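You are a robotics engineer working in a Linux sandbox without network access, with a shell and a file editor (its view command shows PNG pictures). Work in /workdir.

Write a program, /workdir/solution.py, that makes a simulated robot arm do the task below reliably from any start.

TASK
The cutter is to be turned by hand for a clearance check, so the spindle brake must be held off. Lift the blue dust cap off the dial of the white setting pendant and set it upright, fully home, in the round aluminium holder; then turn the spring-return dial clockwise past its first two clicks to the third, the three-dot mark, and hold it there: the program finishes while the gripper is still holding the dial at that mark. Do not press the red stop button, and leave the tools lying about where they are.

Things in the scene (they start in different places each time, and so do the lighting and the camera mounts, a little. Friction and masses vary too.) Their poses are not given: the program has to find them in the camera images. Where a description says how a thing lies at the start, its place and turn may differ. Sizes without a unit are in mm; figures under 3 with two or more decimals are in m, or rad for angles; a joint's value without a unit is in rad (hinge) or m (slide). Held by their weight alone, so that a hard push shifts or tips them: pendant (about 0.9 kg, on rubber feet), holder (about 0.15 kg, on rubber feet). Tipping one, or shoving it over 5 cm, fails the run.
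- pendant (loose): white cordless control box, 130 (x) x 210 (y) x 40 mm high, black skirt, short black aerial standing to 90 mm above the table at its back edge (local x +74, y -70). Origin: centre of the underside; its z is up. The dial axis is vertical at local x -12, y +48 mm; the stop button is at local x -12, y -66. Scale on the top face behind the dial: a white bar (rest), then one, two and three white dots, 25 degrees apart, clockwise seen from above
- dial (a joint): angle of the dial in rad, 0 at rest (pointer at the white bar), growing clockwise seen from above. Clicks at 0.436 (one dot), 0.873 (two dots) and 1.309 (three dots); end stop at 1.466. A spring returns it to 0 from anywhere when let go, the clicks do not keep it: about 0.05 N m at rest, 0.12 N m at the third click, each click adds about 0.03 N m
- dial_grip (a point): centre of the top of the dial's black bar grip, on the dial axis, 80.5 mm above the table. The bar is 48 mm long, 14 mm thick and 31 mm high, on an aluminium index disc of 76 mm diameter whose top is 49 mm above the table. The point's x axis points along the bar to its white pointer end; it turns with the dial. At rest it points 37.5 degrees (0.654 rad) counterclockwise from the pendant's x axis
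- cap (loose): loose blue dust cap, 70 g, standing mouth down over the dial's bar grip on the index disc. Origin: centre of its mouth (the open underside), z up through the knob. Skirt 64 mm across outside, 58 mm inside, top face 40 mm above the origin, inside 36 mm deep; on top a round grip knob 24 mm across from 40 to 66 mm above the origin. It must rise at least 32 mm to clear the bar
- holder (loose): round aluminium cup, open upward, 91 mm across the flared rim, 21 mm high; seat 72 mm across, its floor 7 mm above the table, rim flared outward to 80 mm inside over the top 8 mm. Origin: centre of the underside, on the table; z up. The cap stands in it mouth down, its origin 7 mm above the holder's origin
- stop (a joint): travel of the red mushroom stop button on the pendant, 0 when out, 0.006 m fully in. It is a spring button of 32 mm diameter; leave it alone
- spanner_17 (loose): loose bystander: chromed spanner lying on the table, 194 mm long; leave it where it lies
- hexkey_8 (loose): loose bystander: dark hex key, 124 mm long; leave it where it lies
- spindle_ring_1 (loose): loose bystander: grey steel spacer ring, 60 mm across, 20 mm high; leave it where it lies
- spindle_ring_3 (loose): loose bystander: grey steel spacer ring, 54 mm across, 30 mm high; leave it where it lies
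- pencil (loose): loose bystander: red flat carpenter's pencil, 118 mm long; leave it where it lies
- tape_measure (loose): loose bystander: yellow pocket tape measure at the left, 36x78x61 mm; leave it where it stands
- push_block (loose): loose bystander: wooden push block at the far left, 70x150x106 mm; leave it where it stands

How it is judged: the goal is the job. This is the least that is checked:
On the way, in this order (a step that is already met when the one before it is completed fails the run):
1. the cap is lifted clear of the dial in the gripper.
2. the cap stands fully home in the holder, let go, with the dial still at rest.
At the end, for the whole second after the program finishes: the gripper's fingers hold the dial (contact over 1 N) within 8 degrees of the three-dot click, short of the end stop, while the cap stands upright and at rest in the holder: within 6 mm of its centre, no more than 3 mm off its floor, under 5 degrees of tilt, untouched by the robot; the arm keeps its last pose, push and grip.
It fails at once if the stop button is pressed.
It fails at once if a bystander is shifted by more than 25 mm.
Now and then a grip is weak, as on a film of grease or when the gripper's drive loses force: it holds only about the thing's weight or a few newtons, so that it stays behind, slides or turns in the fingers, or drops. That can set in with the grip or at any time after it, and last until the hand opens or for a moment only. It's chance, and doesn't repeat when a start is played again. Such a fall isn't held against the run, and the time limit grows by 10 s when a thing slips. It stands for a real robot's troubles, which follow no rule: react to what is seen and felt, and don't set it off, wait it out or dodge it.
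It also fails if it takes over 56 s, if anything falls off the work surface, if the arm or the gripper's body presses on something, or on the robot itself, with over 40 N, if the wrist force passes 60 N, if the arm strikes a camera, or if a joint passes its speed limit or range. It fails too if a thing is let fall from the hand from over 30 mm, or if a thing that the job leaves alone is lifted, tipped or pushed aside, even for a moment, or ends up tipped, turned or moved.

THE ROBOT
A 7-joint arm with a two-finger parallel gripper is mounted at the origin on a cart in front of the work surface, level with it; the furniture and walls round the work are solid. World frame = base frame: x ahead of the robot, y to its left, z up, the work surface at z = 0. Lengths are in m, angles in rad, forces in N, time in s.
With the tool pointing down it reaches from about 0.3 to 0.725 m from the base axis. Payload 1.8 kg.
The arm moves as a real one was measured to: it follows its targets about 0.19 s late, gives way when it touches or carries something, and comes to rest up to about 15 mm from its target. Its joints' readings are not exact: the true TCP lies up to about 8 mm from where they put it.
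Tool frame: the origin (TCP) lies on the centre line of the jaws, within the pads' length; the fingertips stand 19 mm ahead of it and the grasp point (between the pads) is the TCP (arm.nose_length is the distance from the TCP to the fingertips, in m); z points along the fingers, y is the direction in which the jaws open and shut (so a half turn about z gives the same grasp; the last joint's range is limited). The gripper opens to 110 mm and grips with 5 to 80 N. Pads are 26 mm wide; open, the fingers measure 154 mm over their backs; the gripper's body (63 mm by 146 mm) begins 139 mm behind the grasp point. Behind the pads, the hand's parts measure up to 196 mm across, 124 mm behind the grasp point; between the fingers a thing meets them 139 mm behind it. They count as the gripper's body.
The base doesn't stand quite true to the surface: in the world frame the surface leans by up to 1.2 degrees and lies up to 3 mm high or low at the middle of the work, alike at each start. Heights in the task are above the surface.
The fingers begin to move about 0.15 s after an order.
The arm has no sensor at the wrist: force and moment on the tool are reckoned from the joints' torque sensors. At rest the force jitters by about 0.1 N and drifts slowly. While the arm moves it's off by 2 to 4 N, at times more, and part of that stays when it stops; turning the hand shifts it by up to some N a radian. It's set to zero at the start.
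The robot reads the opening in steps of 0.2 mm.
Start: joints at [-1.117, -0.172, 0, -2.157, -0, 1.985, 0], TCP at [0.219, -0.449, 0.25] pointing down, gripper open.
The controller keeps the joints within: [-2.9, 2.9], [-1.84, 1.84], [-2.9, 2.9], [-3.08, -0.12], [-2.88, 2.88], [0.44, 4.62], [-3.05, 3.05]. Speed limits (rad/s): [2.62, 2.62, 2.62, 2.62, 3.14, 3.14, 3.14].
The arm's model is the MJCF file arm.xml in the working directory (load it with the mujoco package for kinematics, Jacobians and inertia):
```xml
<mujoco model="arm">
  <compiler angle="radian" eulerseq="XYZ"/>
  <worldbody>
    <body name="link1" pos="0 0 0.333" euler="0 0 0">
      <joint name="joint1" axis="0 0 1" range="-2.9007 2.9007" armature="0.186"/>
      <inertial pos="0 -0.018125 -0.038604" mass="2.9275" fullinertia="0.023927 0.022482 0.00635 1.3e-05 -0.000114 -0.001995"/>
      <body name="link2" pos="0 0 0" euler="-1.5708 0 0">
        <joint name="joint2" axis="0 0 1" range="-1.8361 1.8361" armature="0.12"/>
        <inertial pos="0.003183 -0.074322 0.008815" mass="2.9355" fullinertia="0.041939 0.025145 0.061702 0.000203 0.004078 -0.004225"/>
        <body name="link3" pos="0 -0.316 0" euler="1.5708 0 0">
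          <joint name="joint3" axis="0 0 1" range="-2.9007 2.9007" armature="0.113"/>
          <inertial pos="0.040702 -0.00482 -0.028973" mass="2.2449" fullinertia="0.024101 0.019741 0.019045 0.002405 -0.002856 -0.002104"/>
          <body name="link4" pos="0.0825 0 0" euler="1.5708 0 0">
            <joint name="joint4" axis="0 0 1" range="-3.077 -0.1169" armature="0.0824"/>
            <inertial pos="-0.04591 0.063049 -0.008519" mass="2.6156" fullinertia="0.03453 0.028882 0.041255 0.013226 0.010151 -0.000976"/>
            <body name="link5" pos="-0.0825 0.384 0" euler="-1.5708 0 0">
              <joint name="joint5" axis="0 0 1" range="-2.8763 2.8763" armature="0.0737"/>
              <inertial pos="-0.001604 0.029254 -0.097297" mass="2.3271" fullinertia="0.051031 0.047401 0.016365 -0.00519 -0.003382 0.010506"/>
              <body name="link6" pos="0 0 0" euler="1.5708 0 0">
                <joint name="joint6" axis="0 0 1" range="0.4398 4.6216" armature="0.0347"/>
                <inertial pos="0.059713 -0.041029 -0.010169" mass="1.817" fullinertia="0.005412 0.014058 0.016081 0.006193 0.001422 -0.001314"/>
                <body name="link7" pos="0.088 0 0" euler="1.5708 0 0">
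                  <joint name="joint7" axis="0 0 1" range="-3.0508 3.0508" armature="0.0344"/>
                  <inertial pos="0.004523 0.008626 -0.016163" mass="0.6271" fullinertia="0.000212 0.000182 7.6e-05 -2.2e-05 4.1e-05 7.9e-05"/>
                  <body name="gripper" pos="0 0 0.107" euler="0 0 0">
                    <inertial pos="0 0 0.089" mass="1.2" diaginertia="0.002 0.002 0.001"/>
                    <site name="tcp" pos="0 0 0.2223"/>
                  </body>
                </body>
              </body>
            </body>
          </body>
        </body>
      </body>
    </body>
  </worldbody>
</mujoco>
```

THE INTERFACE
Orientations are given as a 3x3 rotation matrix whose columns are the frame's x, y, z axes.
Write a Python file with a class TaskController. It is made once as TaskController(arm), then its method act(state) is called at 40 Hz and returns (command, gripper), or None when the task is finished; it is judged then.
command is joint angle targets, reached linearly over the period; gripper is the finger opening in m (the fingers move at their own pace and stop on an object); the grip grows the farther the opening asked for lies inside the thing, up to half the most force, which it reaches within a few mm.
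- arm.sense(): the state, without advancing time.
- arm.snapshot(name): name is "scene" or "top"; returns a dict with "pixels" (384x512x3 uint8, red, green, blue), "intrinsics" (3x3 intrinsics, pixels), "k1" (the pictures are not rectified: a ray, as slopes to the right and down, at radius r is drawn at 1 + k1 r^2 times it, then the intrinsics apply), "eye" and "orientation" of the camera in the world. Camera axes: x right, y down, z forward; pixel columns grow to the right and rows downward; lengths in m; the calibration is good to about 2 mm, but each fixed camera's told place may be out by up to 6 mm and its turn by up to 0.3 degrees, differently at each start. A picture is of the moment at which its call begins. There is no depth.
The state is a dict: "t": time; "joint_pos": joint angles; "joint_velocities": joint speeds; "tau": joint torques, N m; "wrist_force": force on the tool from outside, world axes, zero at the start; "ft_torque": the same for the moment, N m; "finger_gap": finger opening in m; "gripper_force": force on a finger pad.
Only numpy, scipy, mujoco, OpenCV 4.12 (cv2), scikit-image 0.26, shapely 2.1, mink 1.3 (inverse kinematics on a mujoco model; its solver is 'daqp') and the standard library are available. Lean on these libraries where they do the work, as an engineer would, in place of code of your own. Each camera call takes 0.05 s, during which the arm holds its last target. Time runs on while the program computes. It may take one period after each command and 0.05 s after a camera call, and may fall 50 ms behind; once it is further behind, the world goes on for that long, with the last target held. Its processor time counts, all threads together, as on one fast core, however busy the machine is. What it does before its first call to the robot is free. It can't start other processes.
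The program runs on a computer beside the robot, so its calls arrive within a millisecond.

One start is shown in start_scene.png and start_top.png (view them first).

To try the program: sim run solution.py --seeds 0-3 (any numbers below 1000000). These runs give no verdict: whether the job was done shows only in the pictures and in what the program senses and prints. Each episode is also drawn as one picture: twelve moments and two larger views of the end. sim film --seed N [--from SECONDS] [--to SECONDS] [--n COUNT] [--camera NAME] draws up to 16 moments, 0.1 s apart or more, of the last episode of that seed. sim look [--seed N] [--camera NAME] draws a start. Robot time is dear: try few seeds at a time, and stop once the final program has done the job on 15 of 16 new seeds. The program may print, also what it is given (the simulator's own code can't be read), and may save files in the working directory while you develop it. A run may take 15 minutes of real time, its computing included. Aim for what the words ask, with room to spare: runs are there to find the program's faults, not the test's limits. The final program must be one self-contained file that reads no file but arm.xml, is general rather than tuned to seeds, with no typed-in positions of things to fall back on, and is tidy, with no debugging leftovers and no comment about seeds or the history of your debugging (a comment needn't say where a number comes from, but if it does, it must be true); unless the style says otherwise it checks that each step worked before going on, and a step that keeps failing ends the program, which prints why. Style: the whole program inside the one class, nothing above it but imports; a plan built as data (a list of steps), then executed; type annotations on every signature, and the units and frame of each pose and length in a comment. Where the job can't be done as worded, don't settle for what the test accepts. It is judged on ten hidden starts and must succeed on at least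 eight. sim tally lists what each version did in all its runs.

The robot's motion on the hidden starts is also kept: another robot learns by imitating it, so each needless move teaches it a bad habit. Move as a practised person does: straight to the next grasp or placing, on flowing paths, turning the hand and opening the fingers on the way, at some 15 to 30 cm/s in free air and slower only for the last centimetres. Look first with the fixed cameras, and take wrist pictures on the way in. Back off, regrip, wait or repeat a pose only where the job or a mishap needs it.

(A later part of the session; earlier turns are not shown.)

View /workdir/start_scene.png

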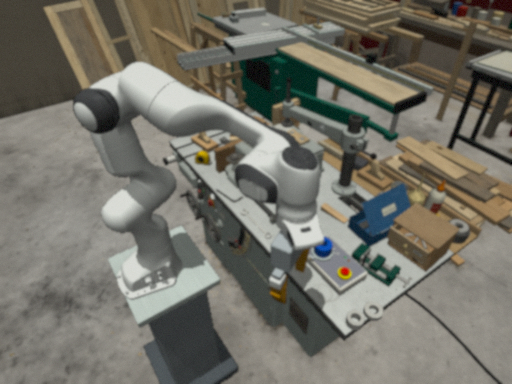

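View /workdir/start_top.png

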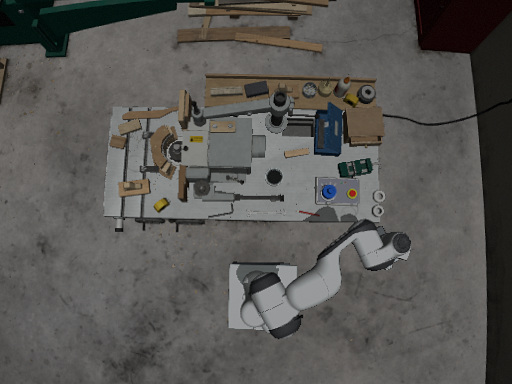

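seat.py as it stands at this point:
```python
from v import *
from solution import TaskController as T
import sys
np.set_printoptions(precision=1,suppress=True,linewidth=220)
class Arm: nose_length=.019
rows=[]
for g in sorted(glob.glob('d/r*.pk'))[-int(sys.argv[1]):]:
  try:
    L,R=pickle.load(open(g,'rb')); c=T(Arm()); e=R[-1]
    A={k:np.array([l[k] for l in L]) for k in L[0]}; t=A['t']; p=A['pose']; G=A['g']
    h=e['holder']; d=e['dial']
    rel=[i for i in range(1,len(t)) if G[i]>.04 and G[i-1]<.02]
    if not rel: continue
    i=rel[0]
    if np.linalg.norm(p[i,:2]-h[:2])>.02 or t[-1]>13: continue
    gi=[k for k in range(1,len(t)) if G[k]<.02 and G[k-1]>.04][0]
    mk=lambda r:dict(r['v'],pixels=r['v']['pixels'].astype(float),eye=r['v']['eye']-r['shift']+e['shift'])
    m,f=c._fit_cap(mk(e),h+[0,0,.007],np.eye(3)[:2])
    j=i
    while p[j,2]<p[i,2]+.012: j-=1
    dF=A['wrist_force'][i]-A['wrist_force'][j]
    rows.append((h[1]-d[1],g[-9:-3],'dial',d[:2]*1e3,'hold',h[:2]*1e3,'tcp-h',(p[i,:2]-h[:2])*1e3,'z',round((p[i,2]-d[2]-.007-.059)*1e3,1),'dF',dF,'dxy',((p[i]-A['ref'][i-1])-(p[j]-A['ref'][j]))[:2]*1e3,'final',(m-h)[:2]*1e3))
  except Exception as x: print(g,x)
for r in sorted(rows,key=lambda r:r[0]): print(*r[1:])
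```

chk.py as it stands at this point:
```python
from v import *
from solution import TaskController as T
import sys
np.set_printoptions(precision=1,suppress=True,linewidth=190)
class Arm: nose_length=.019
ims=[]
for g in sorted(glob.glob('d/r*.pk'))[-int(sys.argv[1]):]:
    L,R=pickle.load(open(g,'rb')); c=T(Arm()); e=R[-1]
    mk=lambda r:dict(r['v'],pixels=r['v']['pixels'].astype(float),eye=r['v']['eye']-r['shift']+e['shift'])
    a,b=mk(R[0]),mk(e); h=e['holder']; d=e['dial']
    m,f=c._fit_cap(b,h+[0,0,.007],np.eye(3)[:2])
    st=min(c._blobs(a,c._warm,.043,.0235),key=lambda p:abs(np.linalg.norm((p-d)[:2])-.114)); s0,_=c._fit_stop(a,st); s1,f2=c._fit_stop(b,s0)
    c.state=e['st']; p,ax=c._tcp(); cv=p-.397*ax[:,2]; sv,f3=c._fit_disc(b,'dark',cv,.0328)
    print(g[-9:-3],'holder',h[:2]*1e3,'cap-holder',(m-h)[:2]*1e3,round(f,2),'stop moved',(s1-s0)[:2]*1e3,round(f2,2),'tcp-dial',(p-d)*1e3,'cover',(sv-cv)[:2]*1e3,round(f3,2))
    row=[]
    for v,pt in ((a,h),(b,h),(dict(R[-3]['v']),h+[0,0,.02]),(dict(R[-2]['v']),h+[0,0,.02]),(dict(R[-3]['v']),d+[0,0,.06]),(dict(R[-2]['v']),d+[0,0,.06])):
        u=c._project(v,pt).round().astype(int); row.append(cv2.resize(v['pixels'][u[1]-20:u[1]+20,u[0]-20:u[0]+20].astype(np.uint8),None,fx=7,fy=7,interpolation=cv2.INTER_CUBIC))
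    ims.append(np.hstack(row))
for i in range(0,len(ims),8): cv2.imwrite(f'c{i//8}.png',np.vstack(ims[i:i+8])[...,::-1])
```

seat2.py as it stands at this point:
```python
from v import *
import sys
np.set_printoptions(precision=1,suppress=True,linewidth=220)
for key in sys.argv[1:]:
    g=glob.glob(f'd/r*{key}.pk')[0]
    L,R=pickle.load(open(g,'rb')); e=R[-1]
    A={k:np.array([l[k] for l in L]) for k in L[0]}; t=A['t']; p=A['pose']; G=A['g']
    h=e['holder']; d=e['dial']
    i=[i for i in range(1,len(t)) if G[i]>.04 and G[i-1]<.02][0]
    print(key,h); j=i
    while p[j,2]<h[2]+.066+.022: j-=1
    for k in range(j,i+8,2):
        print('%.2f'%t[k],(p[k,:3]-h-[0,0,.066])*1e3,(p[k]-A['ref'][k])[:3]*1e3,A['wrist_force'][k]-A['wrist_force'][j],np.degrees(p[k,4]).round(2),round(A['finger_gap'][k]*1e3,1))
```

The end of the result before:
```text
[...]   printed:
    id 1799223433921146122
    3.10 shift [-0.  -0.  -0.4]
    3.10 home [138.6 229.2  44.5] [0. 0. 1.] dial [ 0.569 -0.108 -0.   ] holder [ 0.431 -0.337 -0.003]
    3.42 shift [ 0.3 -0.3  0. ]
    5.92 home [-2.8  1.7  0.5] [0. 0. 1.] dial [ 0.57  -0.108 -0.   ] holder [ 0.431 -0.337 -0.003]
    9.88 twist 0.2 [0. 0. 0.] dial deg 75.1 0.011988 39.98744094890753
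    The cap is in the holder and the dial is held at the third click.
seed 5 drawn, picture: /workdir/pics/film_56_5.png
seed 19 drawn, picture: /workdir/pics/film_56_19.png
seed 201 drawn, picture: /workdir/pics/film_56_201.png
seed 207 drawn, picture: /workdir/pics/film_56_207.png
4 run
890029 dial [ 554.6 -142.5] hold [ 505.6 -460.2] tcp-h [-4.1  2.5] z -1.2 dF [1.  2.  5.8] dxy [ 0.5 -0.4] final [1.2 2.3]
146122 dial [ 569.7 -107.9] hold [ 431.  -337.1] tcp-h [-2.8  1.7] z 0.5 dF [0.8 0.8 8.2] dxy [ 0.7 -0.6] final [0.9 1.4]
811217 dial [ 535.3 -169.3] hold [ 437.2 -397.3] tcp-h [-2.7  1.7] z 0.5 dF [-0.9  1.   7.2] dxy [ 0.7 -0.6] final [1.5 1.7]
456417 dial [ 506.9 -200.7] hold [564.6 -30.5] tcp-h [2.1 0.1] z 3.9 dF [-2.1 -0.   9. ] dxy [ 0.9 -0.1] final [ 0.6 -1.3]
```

```bash
cd /workdir && export OMP_NUM_THREADS=1 && sed -i 's/CARRY_ERROR = np.array(.*/CARRY_ERROR = np.array([[0.0015, -0.013], [-0.001, 0.0]])/' solution.py && cat > hook.txt <<'E'
if not s.dropped and s.state['t']>1:
            s.dropped=True; a=(s.holder[0]*1e4%4//1)*np.pi/2+.6; s.CARRY_ERROR=s.CARRY_ERROR-.0075*np.array([[np.cos(a),0],[np.sin(a),0]]); print('misaim',np.degrees(a))
E
python mk.py hook.txt && sim run dev.py --seeds 23-26 2>&1 | grep -v ' fit '; python seat.py 4
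```

```text
seed 23: ran (12.02 s)
  peaks (forces smoothed over 0.04 s; joint_speed as a share of its limit): {'wrist_N': 11.14, 'joint_speed': 0.54}
  printed:
    id 1799223479732772652
    misaim 34.37746770784939
    2.83 shift [-0.  -0.  -0.5]
    2.83 home [ 52.8 238.3  44.6] [0. 0. 1.] dial [ 0.546 -0.164 -0.001] holder [ 0.493 -0.402 -0.003]
    3.15 shift [-1.5  1.4 -0. ]
    5.08 WIGGLE [ 0.8 -1.4 11. ]
    6.83 home [-2.2 -0.4 -1. ] [0. 0. 1.] dial [ 0.544 -0.162 -0.001] holder [ 0.491 -0.401 -0.003]
    10.65 twist -0.1 [-0.3 -0.8 -0. ] dial deg 74.7 0.011988 39.99172259450006
    The cap is in the holder and the dial is held at the third click.
seed 24: ran (12.05 s)
  peaks (forces smoothed over 0.04 s; joint_speed as a share of its limit): {'wrist_N': 8.2, 'joint_speed': 0.54}
  printed:
    id 1799223479713225643
    misaim 214.3774677078494
    2.52 shift [-0.  -0.  -2.1]
    2.52 home [-150.5 -145.6   40.4] [0. 0. 1.] dial [ 0.446 -0.335 -0.002] holder [ 0.597 -0.19  -0.   ]
    2.85 shift [ 1.4 -1.5  0. ]
    3.2 s, seat the cap: the cap has slipped out of the fingers
    4.58 home [-150.3 -144.3   39.6] [0. 0. 1.] dial [ 0.448 -0.337 -0.002] holder [ 0.598 -0.191 -0.   ]
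    4.90 shift [ 0. -0.  0.]
    7.05 home [-3.  -2.5  3. ] [0. 0. 1.] dial [ 0.448 -0.337 -0.002] holder [ 0.598 -0.191 -0.   ]
    10.68 twist 0.0 [-0.4 -1.   0.1] dial deg 74.9 0.011544 40.01863892617621
    The cap is in the holder and the dial is held at the third click.
seed 25: ran (11.62 s, 0.05 s of it while the program computed)
  peaks (forces smoothed over 0.04 s; joint_speed as a share of its limit): {'wrist_N': 9.91, 'joint_speed': 0.54}
  printed:
    id 1799223479942724299
    misaim 124.3774677078494
    2.92 shift [-0.  -0.  -0.6]
    2.92 home [122.2 299.7  45.3] [0. 0. 1.] dial [ 0.541 -0.145 -0.001] holder [ 0.419 -0.445 -0.004]
    3.25 shift [ 1.2 -1.1  0. ]
    6.05 home [-7.8  5.4  0.2] [0. 0. 1.] dial [ 0.542 -0.146 -0.001] holder [ 0.42  -0.446 -0.004]
    10.25 twist 0.1 [ 0.2  1.2 -0. ] dial deg 74.8 0.011988 39.98772533288843
    The cap is in the holder and the dial is held at the third click.
seed 26: ran (11.45 s)
  peaks (forces smoothed over 0.04 s; joint_speed as a share of its limit): {'wrist_N': 8.93, 'joint_speed': 0.54}
  printed:
    id 1799223479811660817
    misaim 214.3774677078494
    2.50 shift [-0.  -0.  -2.2]
    2.50 home [ -52.5 -129.7   40.6] [0. 0. 1.] dial [ 0.497 -0.298 -0.002] holder [ 0.549 -0.168 -0.001]
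    2.83 shift [ 0. -0.  0.]
    4.33 WIGGLE [ 2.3 -0.  10.8]
    6.70 home [-0.2  0.6  3.3] [0. 0. 1.] dial [ 0.497 -0.298 -0.002] holder [ 0.549 -0.168 -0.001]
    10.07 twist 0.4 [-0.5 -0.5 -0.1] dial deg 75.2 0.011988 39.98029206791955
    The cap is in the holder and the dial is held at the third click.
seed 23 drawn, picture: /workdir/pics/film_60_23.png
seed 24 drawn, picture: /workdir/pics/film_60_24.png
seed 25 drawn, picture: /workdir/pics/film_60_25.png
seed 26 drawn, picture: /workdir/pics/film_60_26.png
4 run
724299 dial [ 542.  -146.3] hold [ 419.8 -446. ] tcp-h [-8.1  5.6] z -0.3 dF [-0.4  0.6 10.9] dxy [ 1.6 -1.7] final [-2.6  5.5]
772652 dial [ 544.1 -162.4] hold [ 491.3 -400.7] tcp-h [-2.6 -0.4] z -0.8 dF [-3.2 -0.5 21.2] dxy [-0.6  0. ] final [-1.9 -0. ]
660817 dial [ 496.5 -298. ] hold [ 549.  -168.3] tcp-h [-0.6  0.6] z 7.1 dF [0.  2.3 9.1] dxy [1.8 0.2] final [ 3.3 12.3]
```

```bash
cd /workdir && export OMP_NUM_THREADS=1 && python chk.py 4; python seat2.py 660817
```

View /workdir/c0.png

```text
225643 holder [ 598.1 -191.3] cap-holder [-5.4 -1.6] 0.17 stop moved [-2.6 -4.3] 0.67 tcp-dial [-0.4 -0.5 75.3] cover [ 0.8 -7.2] 0.62
772652 holder [ 491.3 -400.7] cap-holder [-1.9 -0. ] 0.11 stop moved [ 0.2 -0.6] 0.15 tcp-dial [-0.1 -0.6 75.2] cover [ 0.9 -7.6] 0.52
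660817 holder [ 549.  -168.3] cap-holder [ 3.3 12.3] 0.68 stop moved [-1.8 -2.8] 0.56 tcp-dial [-0.4 -0.4 75.2] cover [ 1.8 -7.6] 0.82
724299 holder [ 419.8 -446. ] cap-holder [-2.6  5.5] 0.22 stop moved [ 0.2 -1.3] 0.14 tcp-dial [ 0.3  1.4 75.2] cover [-0.6 -7.6] 0.58
660817 [ 0.5 -0.2 -0. ]
4.15 [-5.8 -3.3 24.2] [ 0.2  0.  -1.1] [0. 0. 0.] 0.02 20.9
4.20 [-5.9 -3.3 17.3] [ 0.2  0.  -0.9] [-1.   0.4  0.1] 0.02 20.9
4.25 [-5.  -3.4 13.2] [ 1.1 -0.1  0.3] [-0.8  3.   9.4] -0.05 20.9
4.30 [-3.9 -3.4 12.9] [ 2.2 -0.1  3.5] [-1.1  2.6 10.4] -0.14 20.9
4.35 [-3.7 -3.3 13.2] [0. 0. 0.] [-0.8  2.  10.1] -0.16 20.9
4.40 [-3.8 -3.3 12.7] [-0.   0.  -0.5] [-1.4  2.4 11.6] -0.17 20.9
4.45 [-3.6 -3.3 13.1] [ 0.1  0.1 -0. ] [-2.   2.4  9.3] -0.15 20.9
4.50 [-3.1 -3.4 13.7] [ 0.9 -0.1  1.3] [-0.6  1.7  7.9] -0.17 20.9
4.55 [-3.1 -3.4 13.7] [ 1.6 -0.3  2.7] [0.1 1.1 7. ] -0.18 20.9
4.60 [-3.5 -3.3 14.3] [ 2.4 -0.5  4.1] [ 0.3 -0.4  4.5] -0.2 20.9
4.65 [-4.7 -3.  14.7] [ 2.8 -0.6  4.5] [0.4 0.8 4.9] -0.23 20.9
4.70 [-6.1 -2.5 14.5] [ 3.3 -0.7  4.3] [0.4 1.3 5.2] -0.28 20.9
4.75 [-6.8 -2.4 14.6] [ 4.6 -1.   4.4] [0.1 0.4 5.6] -0.38 20.9
4.80 [-7.4 -2.2 14.9] [ 5.6 -1.2  4.8] [-0.4  1.4  4.3] -0.43 20.9
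4.85 [-8.7 -1.8 15.1] [ 5.5 -1.1  4.9] [-0.1  1.3  6.3] -0.4 20.9
4.90 [-9.7 -1.8 15.1] [ 5.1 -1.1  4.9] [-0.9  1.8  5.7] -0.37 20.9
4.95 [-9.8 -2.5 15.1] [ 4.9 -1.2  4.9] [-0.4  2.2  6.7] -0.37 20.9
5.00 [-9.7 -3.2 15.2] [ 4.5 -0.8  5. ] [0.2 1.7 6. ] -0.33 20.9
5.05 [-9.6 -4.  15.3] [ 3.8 -0.2  5.2] [0.  1.9 5.6] -0.26 20.9
5.10 [-9.3 -5.  15.3] [3.2 0.4 5.1] [-0.7  2.4  5.5] -0.2 20.9
5.15 [-9.  -6.3 15.1] [2.7 0.8 5. ] [-1.2  2.   6.2] -0.16 20.9
5.20 [-8.4 -7.7 15.1] [2.5 0.9 4.9] [-0.8  1.8  6.3] -0.17 20.9
5.25 [-7.9 -8.9 15.1] [2.4 0.8 5. ] [-0.9  1.5  6.1] -0.19 20.9
5.30 [-7.7 -9.4 15.1] [2.1 0.8 5. ] [-1.1  0.7  5.7] -0.16 20.9
5.35 [-7.4 -9.2 15.1] [1.7 0.8 4.9] [-2.   0.5  4.9] -0.12 20.9
5.40 [-6.5 -9.  14.9] [1.5 0.5 4.7] [-2.8  0.6  6.4] -0.12 20.9
5.45 [-5.2 -8.8 14.8] [ 1.4 -0.1  4.7] [-2.6  0.   5.4] -0.14 20.9
5.50 [-3.9 -8.4 14.8] [ 1.  -0.5  4.6] [-2.4  0.1  5.8] -0.13 20.9
5.55 [-2.6 -7.8 14.7] [ 0.6 -0.8  4.5] [-2.   0.8  5.9] -0.1 20.9
5.60 [-1.3 -7.2 14.6] [ 0.5 -1.   4.4] [-2.1  0.8  5.8] -0.1 20.9
5.65 [-0.1 -6.7 14.5] [ 0.6 -1.1  4.4] [-1.9  0.8  5.9] -0.12 20.9
5.70 [ 0.4 -6.1 14.4] [ 0.6 -1.   4.3] [-1.2 -0.2  6.1] -0.12 20.9
5.75 [ 0.6 -5.4 14.4] [ 0.9 -1.   4.2] [-1.  -0.4  5.8] -0.13 20.9
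5.80 [ 0.5 -4.5 14.1] [ 1.3 -1.1  3.9] [-0.2 -0.2  2.9] -0.15 20.9
5.85 [-0.6 -2.8 13. ] [ 1.  -0.9  2.8] [-0.6 -0.5  2.1] -0.11 20.9
5.90 [-2.3 -0.6 11.4] [ 0.2 -0.4  1.2] [-0.6  0.4  2. ] -0.04 20.9
5.95 [-2.5  1.2 10.4] [ 0.1  0.9 -0.4] [-0.5  0.5  1.4] -0.08 20.9
6.00 [-2.3  2.7 10.1] [ 0.3  2.3 -0.7] [-0.9  0.   1.6] -0.13 20.9
6.05 [-2.3  3.1 10.2] [ 0.2  2.7 -0.5] [-0.8  0.8  1.4] -0.09 20.9
6.10 [-2.3  2.3 10.5] [ 0.3  1.9 -0.1] [-1.5  0.8  1.5] -0.04 20.9
6.15 [-2.   1.1 10.3] [0.6 0.8 0. ] [-1.1  0.   1.7] -0.07 20.9
6.20 [-1.8  0.5  9.6] [ 0.7  0.1 -0. ] [-0.1  0.9  3.5] -0.09 20.9
6.25 [-1.5  0.5  8.7] [1.  0.2 0.1] [-0.1  0.9  3. ] -0.1 20.9
6.30 [-1.7  0.7  7.2] [0.9 0.3 0.1] [0.3 1.7 4. ] -0.06 20.9
6.35 [-1.   0.6  6.1] [1.5 0.2 0.8] [0.2 2.2 7.4] -0.11 20.9
6.40 [-0.6  0.6  5.8] [2.  0.3 2.5] [-0.7  2.2  8.1] -0.15 20.9
6.45 [-0.6  0.6  5.7] [0. 0. 0.] [-0.6  2.3  9. ] -0.15 20.9
6.50 [-0.4  0.6  5.5] [ 0.1 -0.  -0.3] [-0.5  3.1 10.4] -0.17 20.9
6.55 [-0.2  0.7  5.4] [ 0.4  0.1 -0.3] [-1.3  1.9  8.2] -0.18 20.9
6.60 [-0.2  0.8  6.4] [0.4 0.2 0.7] [-1.  -0.2  3. ] -0.11 20.9
```

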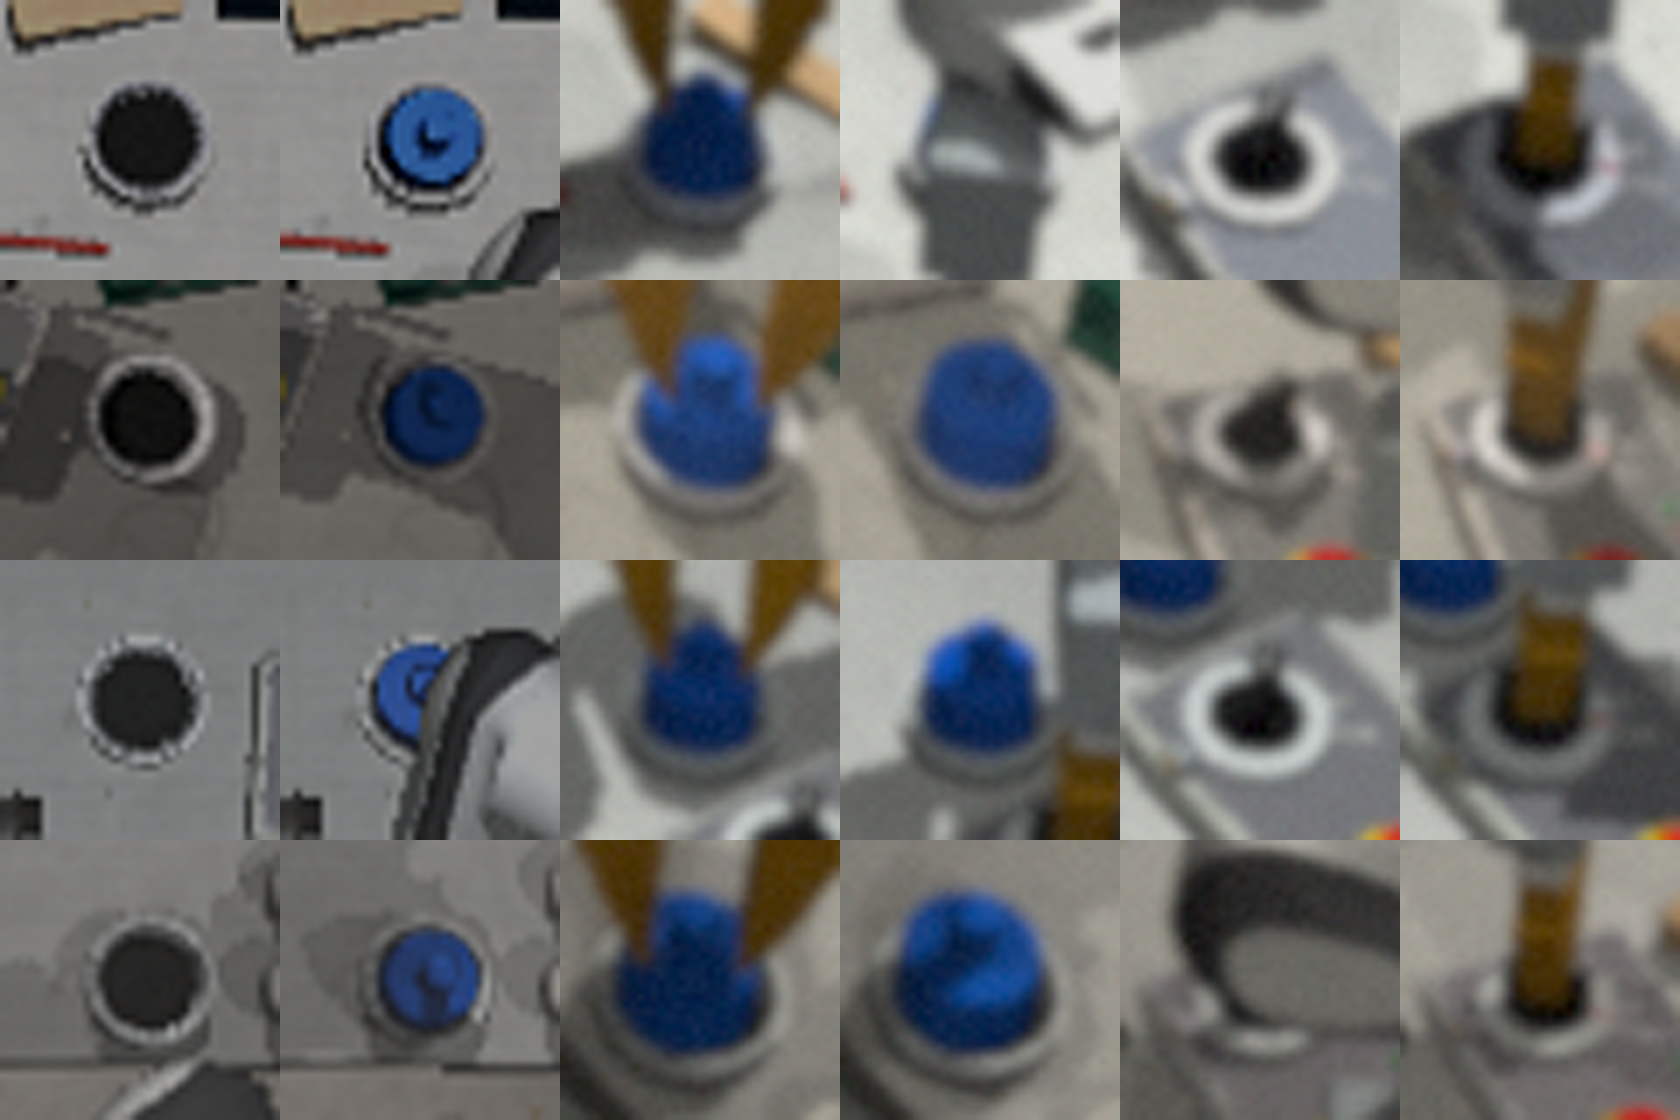

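```bash
cd /workdir && export OMP_NUM_THREADS=1 && awk 'length>100' solution.py; md5sum solution.py; sim run solution.py --seeds 300-307 2>&1
```

```text
e38925f9422c2a0804a24b9b8e04d370  solution.py
seed 300: ran (9.82 s)
  peaks (forces smoothed over 0.04 s; joint_speed as a share of its limit): {'wrist_N': 9.22, 'joint_speed': 0.54}
  printed:
    The cap is in the holder and the dial is held at the third click.
seed 301: ran (11.02 s)
  peaks (forces smoothed over 0.04 s; joint_speed as a share of its limit): {'wrist_N': 8.83, 'joint_speed': 0.54}
  printed:
    The cap is in the holder and the dial is held at the third click.
seed 302: ran (12.47 s, 0.05 s of it while the program computed)
  peaks (forces smoothed over 0.04 s; joint_speed as a share of its limit): {'wrist_N': 8.81, 'joint_speed': 0.54}
  printed:
    The cap is in the holder and the dial is held at the third click.
seed 303: ran (10.72 s)
  peaks (forces smoothed over 0.04 s; joint_speed as a share of its limit): {'wrist_N': 8.39, 'joint_speed': 0.54}
  printed:
    The cap is in the holder and the dial is held at the third click.
seed 304: ran (11.7 s)
  peaks (forces smoothed over 0.04 s; joint_speed as a share of its limit): {'wrist_N': 8.38, 'joint_speed': 0.54}
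  printed:
    The cap is in the holder and the dial is held at the third click.
seed 305: ran (11.52 s)
  peaks (forces smoothed over 0.04 s; joint_speed as a share of its limit): {'wrist_N': 8.57, 'joint_speed': 0.54}
  printed:
    The cap is in the holder and the dial is held at the third click.
seed 306: ran (9.95 s)
  peaks (forces smoothed over 0.04 s; joint_speed as a share of its limit): {'wrist_N': 9.17, 'joint_speed': 0.54}
  printed:
    The cap is in the holder and the dial is held at the third click.
seed 307: ran (9.8 s)
  peaks (forces smoothed over 0.04 s; joint_speed as a share of its limit): {'wrist_N': 9.14, 'joint_speed': 0.54}
  printed:
    The cap is in the holder and the dial is held at the third click.
seed 300 drawn, picture: /workdir/pics/film_68_300.png
seed 301 drawn, picture: /workdir/pics/film_68_301.png
seed 302 drawn, picture: /workdir/pics/film_68_302.png
seed 303 drawn, picture: /workdir/pics/film_68_303.png
seed 304 drawn, picture: /workdir/pics/film_68_304.png
seed 305 drawn, picture: /workdir/pics/film_68_305.png
seed 306 drawn, picture: /workdir/pics/film_68_306.png
seed 307 drawn, picture: /workdir/pics/film_68_307.png
8 run
```

View /workdir/pics/film_68_302.png

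```bash
cd /workdir && export OMP_NUM_THREADS=1 && sim run solution.py --seeds 308-315 2>&1; python -c "
import cv2;print(cv2.imread('pics/film_68_302.png').shape)"
```

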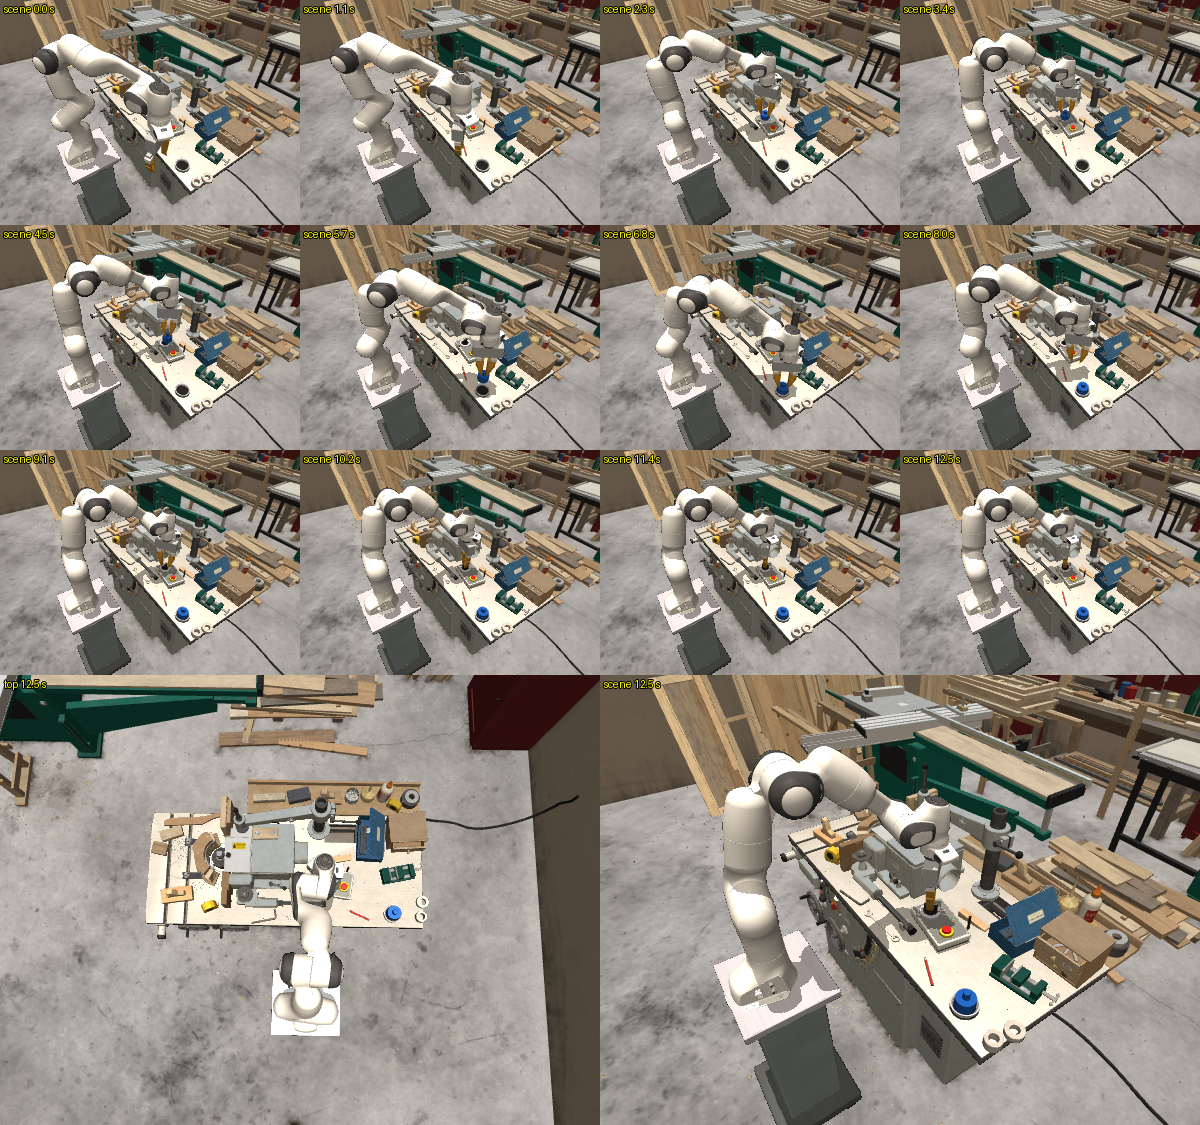

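```text
seed 308: ran (10.92 s)
  peaks (forces smoothed over 0.04 s; joint_speed as a share of its limit): {'wrist_N': 8.33, 'joint_speed': 0.54}
  printed:
    The cap is in the holder and the dial is held at the third click.
seed 309: ran (11.75 s)
  peaks (forces smoothed over 0.04 s; joint_speed as a share of its limit): {'wrist_N': 8.48, 'joint_speed': 0.54}
  printed:
    The cap is in the holder and the dial is held at the third click.
seed 310: ran (12.42 s)
  peaks (forces smoothed over 0.04 s; joint_speed as a share of its limit): {'wrist_N': 8.19, 'joint_speed': 0.54}
  printed:
    3.2 s, seat the cap: the cap has slipped out of the fingers
    The cap is in the holder and the dial is held at the third click.
seed 311: ran (10.62 s)
  peaks (forces smoothed over 0.04 s; joint_speed as a share of its limit): {'wrist_N': 9.01, 'joint_speed': 0.54}
  printed:
    The cap is in the holder and the dial is held at the third click.
seed 312: ran (9.85 s, 0.05 s of it while the program computed)
  peaks (forces smoothed over 0.04 s; joint_speed as a share of its limit): {'wrist_N': 8.85, 'joint_speed': 0.54}
  printed:
    The cap is in the holder and the dial is held at the third click.
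seed 313: ran (10.8 s)
  peaks (forces smoothed over 0.04 s; joint_speed as a share of its limit): {'wrist_N': 8.64, 'joint_speed': 0.54}
  printed:
    The cap is in the holder and the dial is held at the third click.
seed 314: ran (9.6 s)
  peaks (forces smoothed over 0.04 s; joint_speed as a share of its limit): {'wrist_N': 8.89, 'joint_speed': 0.54}
  printed:
    The cap is in the holder and the dial is held at the third click.
seed 315: ran (11.37 s)
  peaks (forces smoothed over 0.04 s; joint_speed as a share of its limit): {'wrist_N': 10.44, 'joint_speed': 0.54}
  printed:
    The cap is in the holder and the dial is held at the third click.
seed 308 drawn, picture: /workdir/pics/film_76_308.png
seed 309 drawn, picture: /workdir/pics/film_76_309.png
seed 310 drawn, picture: /workdir/pics/film_76_310.png
seed 311 drawn, picture: /workdir/pics/film_76_311.png
seed 312 drawn, picture: /workdir/pics/film_76_312.png
seed 313 drawn, picture: /workdir/pics/film_76_313.png
seed 314 drawn, picture: /workdir/pics/film_76_314.png
seed 315 drawn, picture: /workdir/pics/film_76_315.png
8 run
(1125, 1200, 3)
```

```bash
cd /workdir && python - <<'E'
import cv2,glob,numpy as np
fs=[glob.glob(f'pics/film_*_{s}.png')[-1] for s in range(300,316)]
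ims=[]
for s,f in zip(range(300,316),fs):
    q=cv2.resize(cv2.imread(f)[865:1045,865:1035],None,fx=2.6,fy=2.6,interpolation=cv2.INTER_CUBIC)
    cv2.putText(q,str(s),(5,25),0,.9,(0,255,255),2); ims.append(q)
for k in (0,1): cv2.imwrite(f'e{k}.png',np.vstack([np.hstack(ims[i:i+4]) for i in (8*k,8*k+4)]))
E
sim tally | tail -5; md5sum solution.py; head -12 solution.py; grep -n "^[^ ]" solution.py; grep -n -i "seed\|debug" solution.py; wc -l solution.py
```

View /workdir/e0.png

View /workdir/e1.png

```text
version 12, dev.py: 1 runs, on seeds 207; peak wrist force 8 N, highest fall 1 mm, largest shift of a thing to be left alone 0 mm
version 13, dev.py: 2 runs, on seeds 19,207; peak wrist force 9 N, highest fall 0 mm, largest shift of a thing to be left alone 0 mm
version 14, dev.py: 4 runs, on seeds 5,19,201,207; peak wrist force 9 N, highest fall 0 mm, largest shift of a thing to be left alone 0 mm
version 15, dev.py: 4 runs, on seeds 23-26; peak wrist force 11 N, highest fall 1 mm, largest shift of a thing to be left alone 0 mm
version 16, solution.py as it stands: 16 runs, on seeds 300-315; peak wrist force 10 N, highest fall 0 mm, largest shift of a thing to be left alone 0 mm
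e38925f9422c2a0804a24b9b8e04d370  solution.py
from collections import deque
from typing import Any, Callable, Generator, NamedTuple

import cv2
import mink
import mujoco
import numpy as np
from scipy.optimize import least_squares
from scipy.spatial.transform import Rotation
from scipy.special import ndtr


1:from collections import deque
2:from typing import Any, Callable, Generator, NamedTuple
4:import cv2
5:import mink
6:import mujoco
7:import numpy as np
8:from scipy.optimize import least_squares
9:from scipy.spatial.transform import Rotation
10:from scipy.special import ndtr
13:class TaskController:
823 solution.py
```

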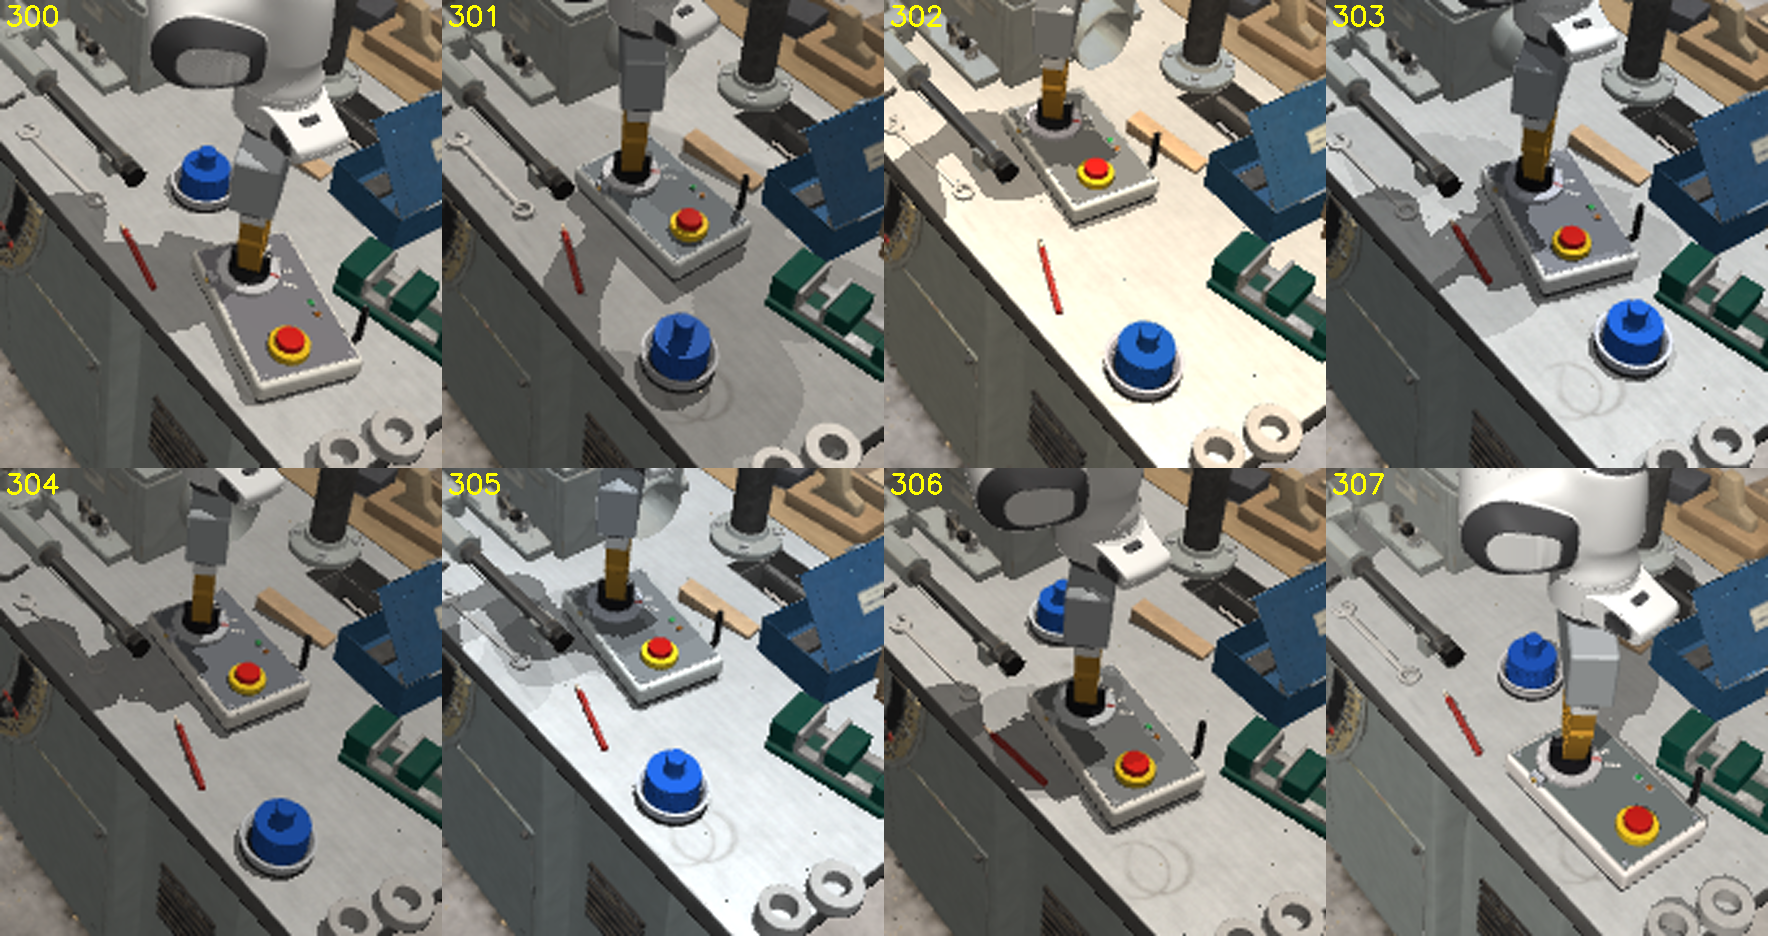

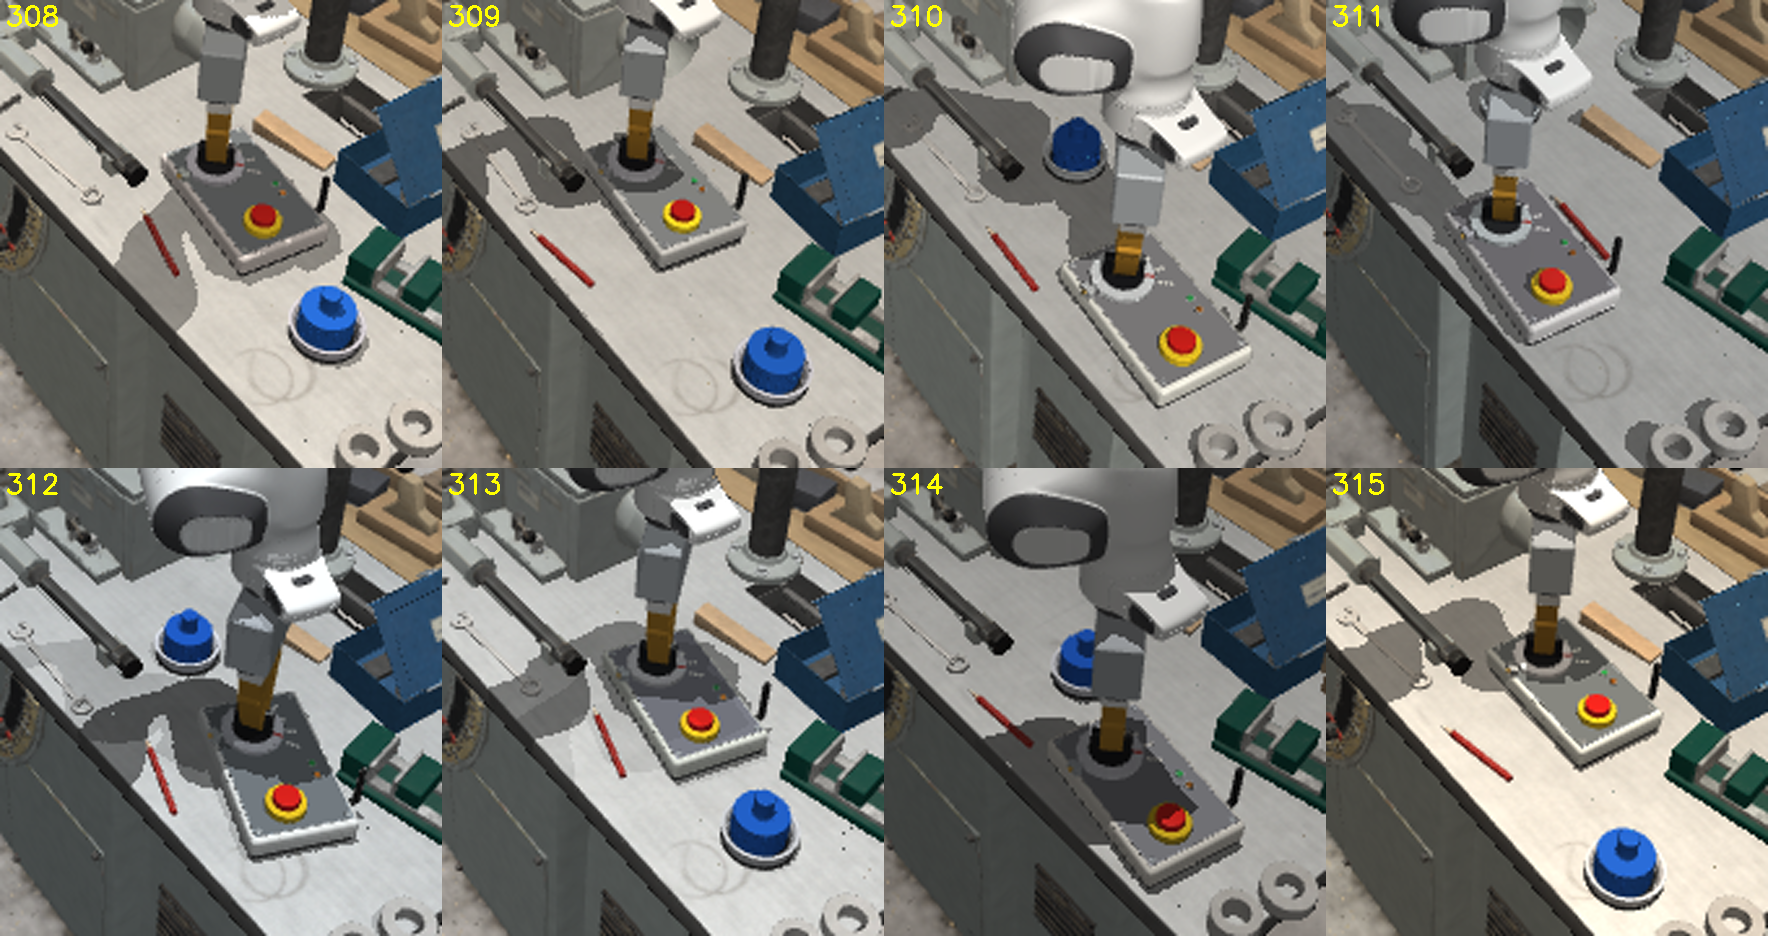

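View /workdir/pics/film_76_311.png

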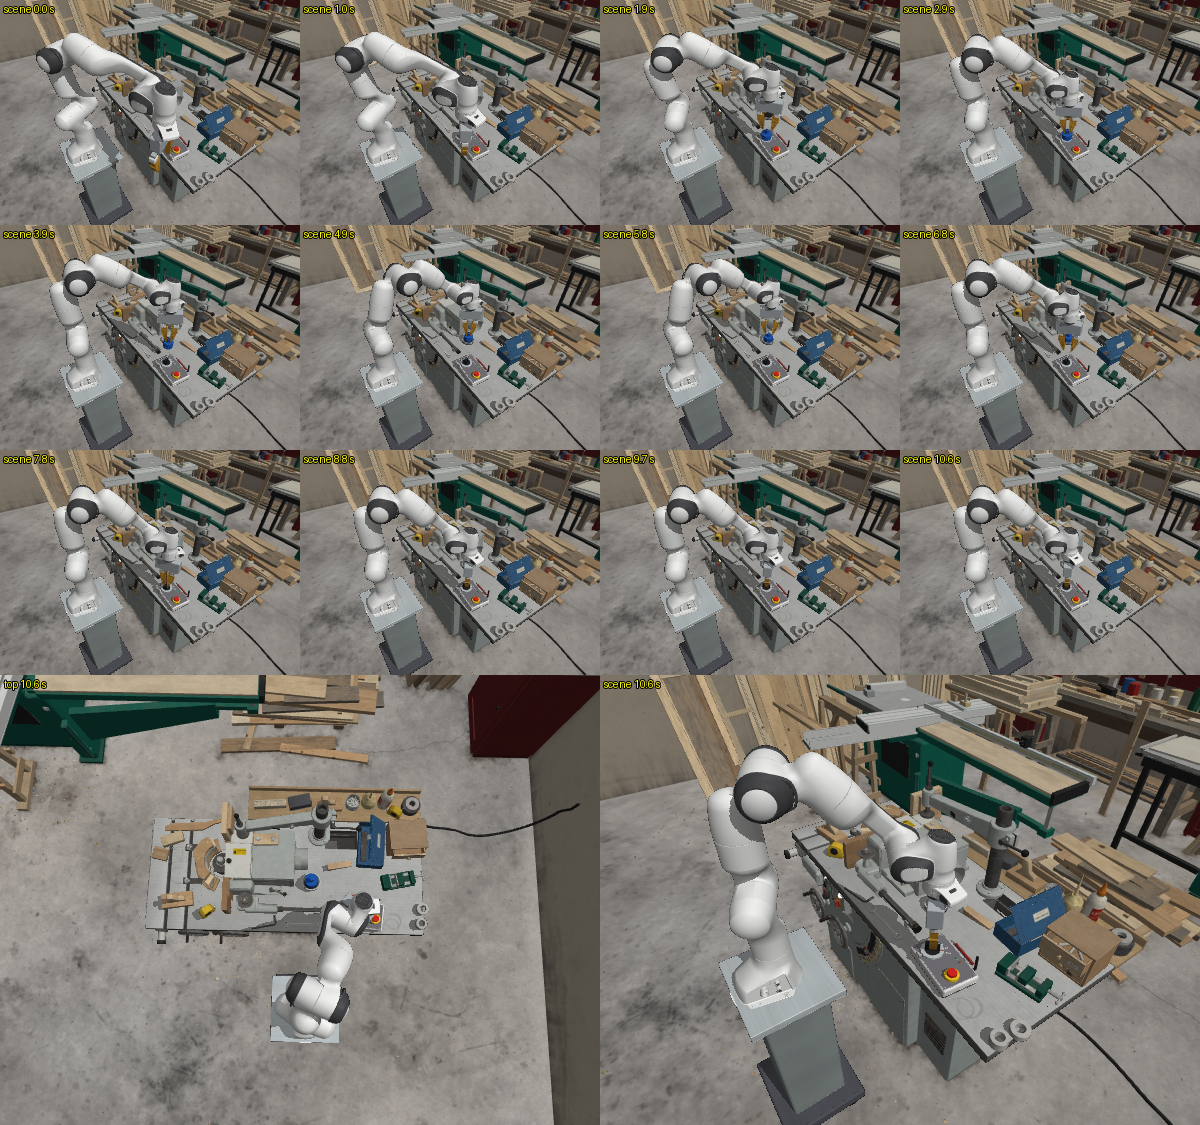

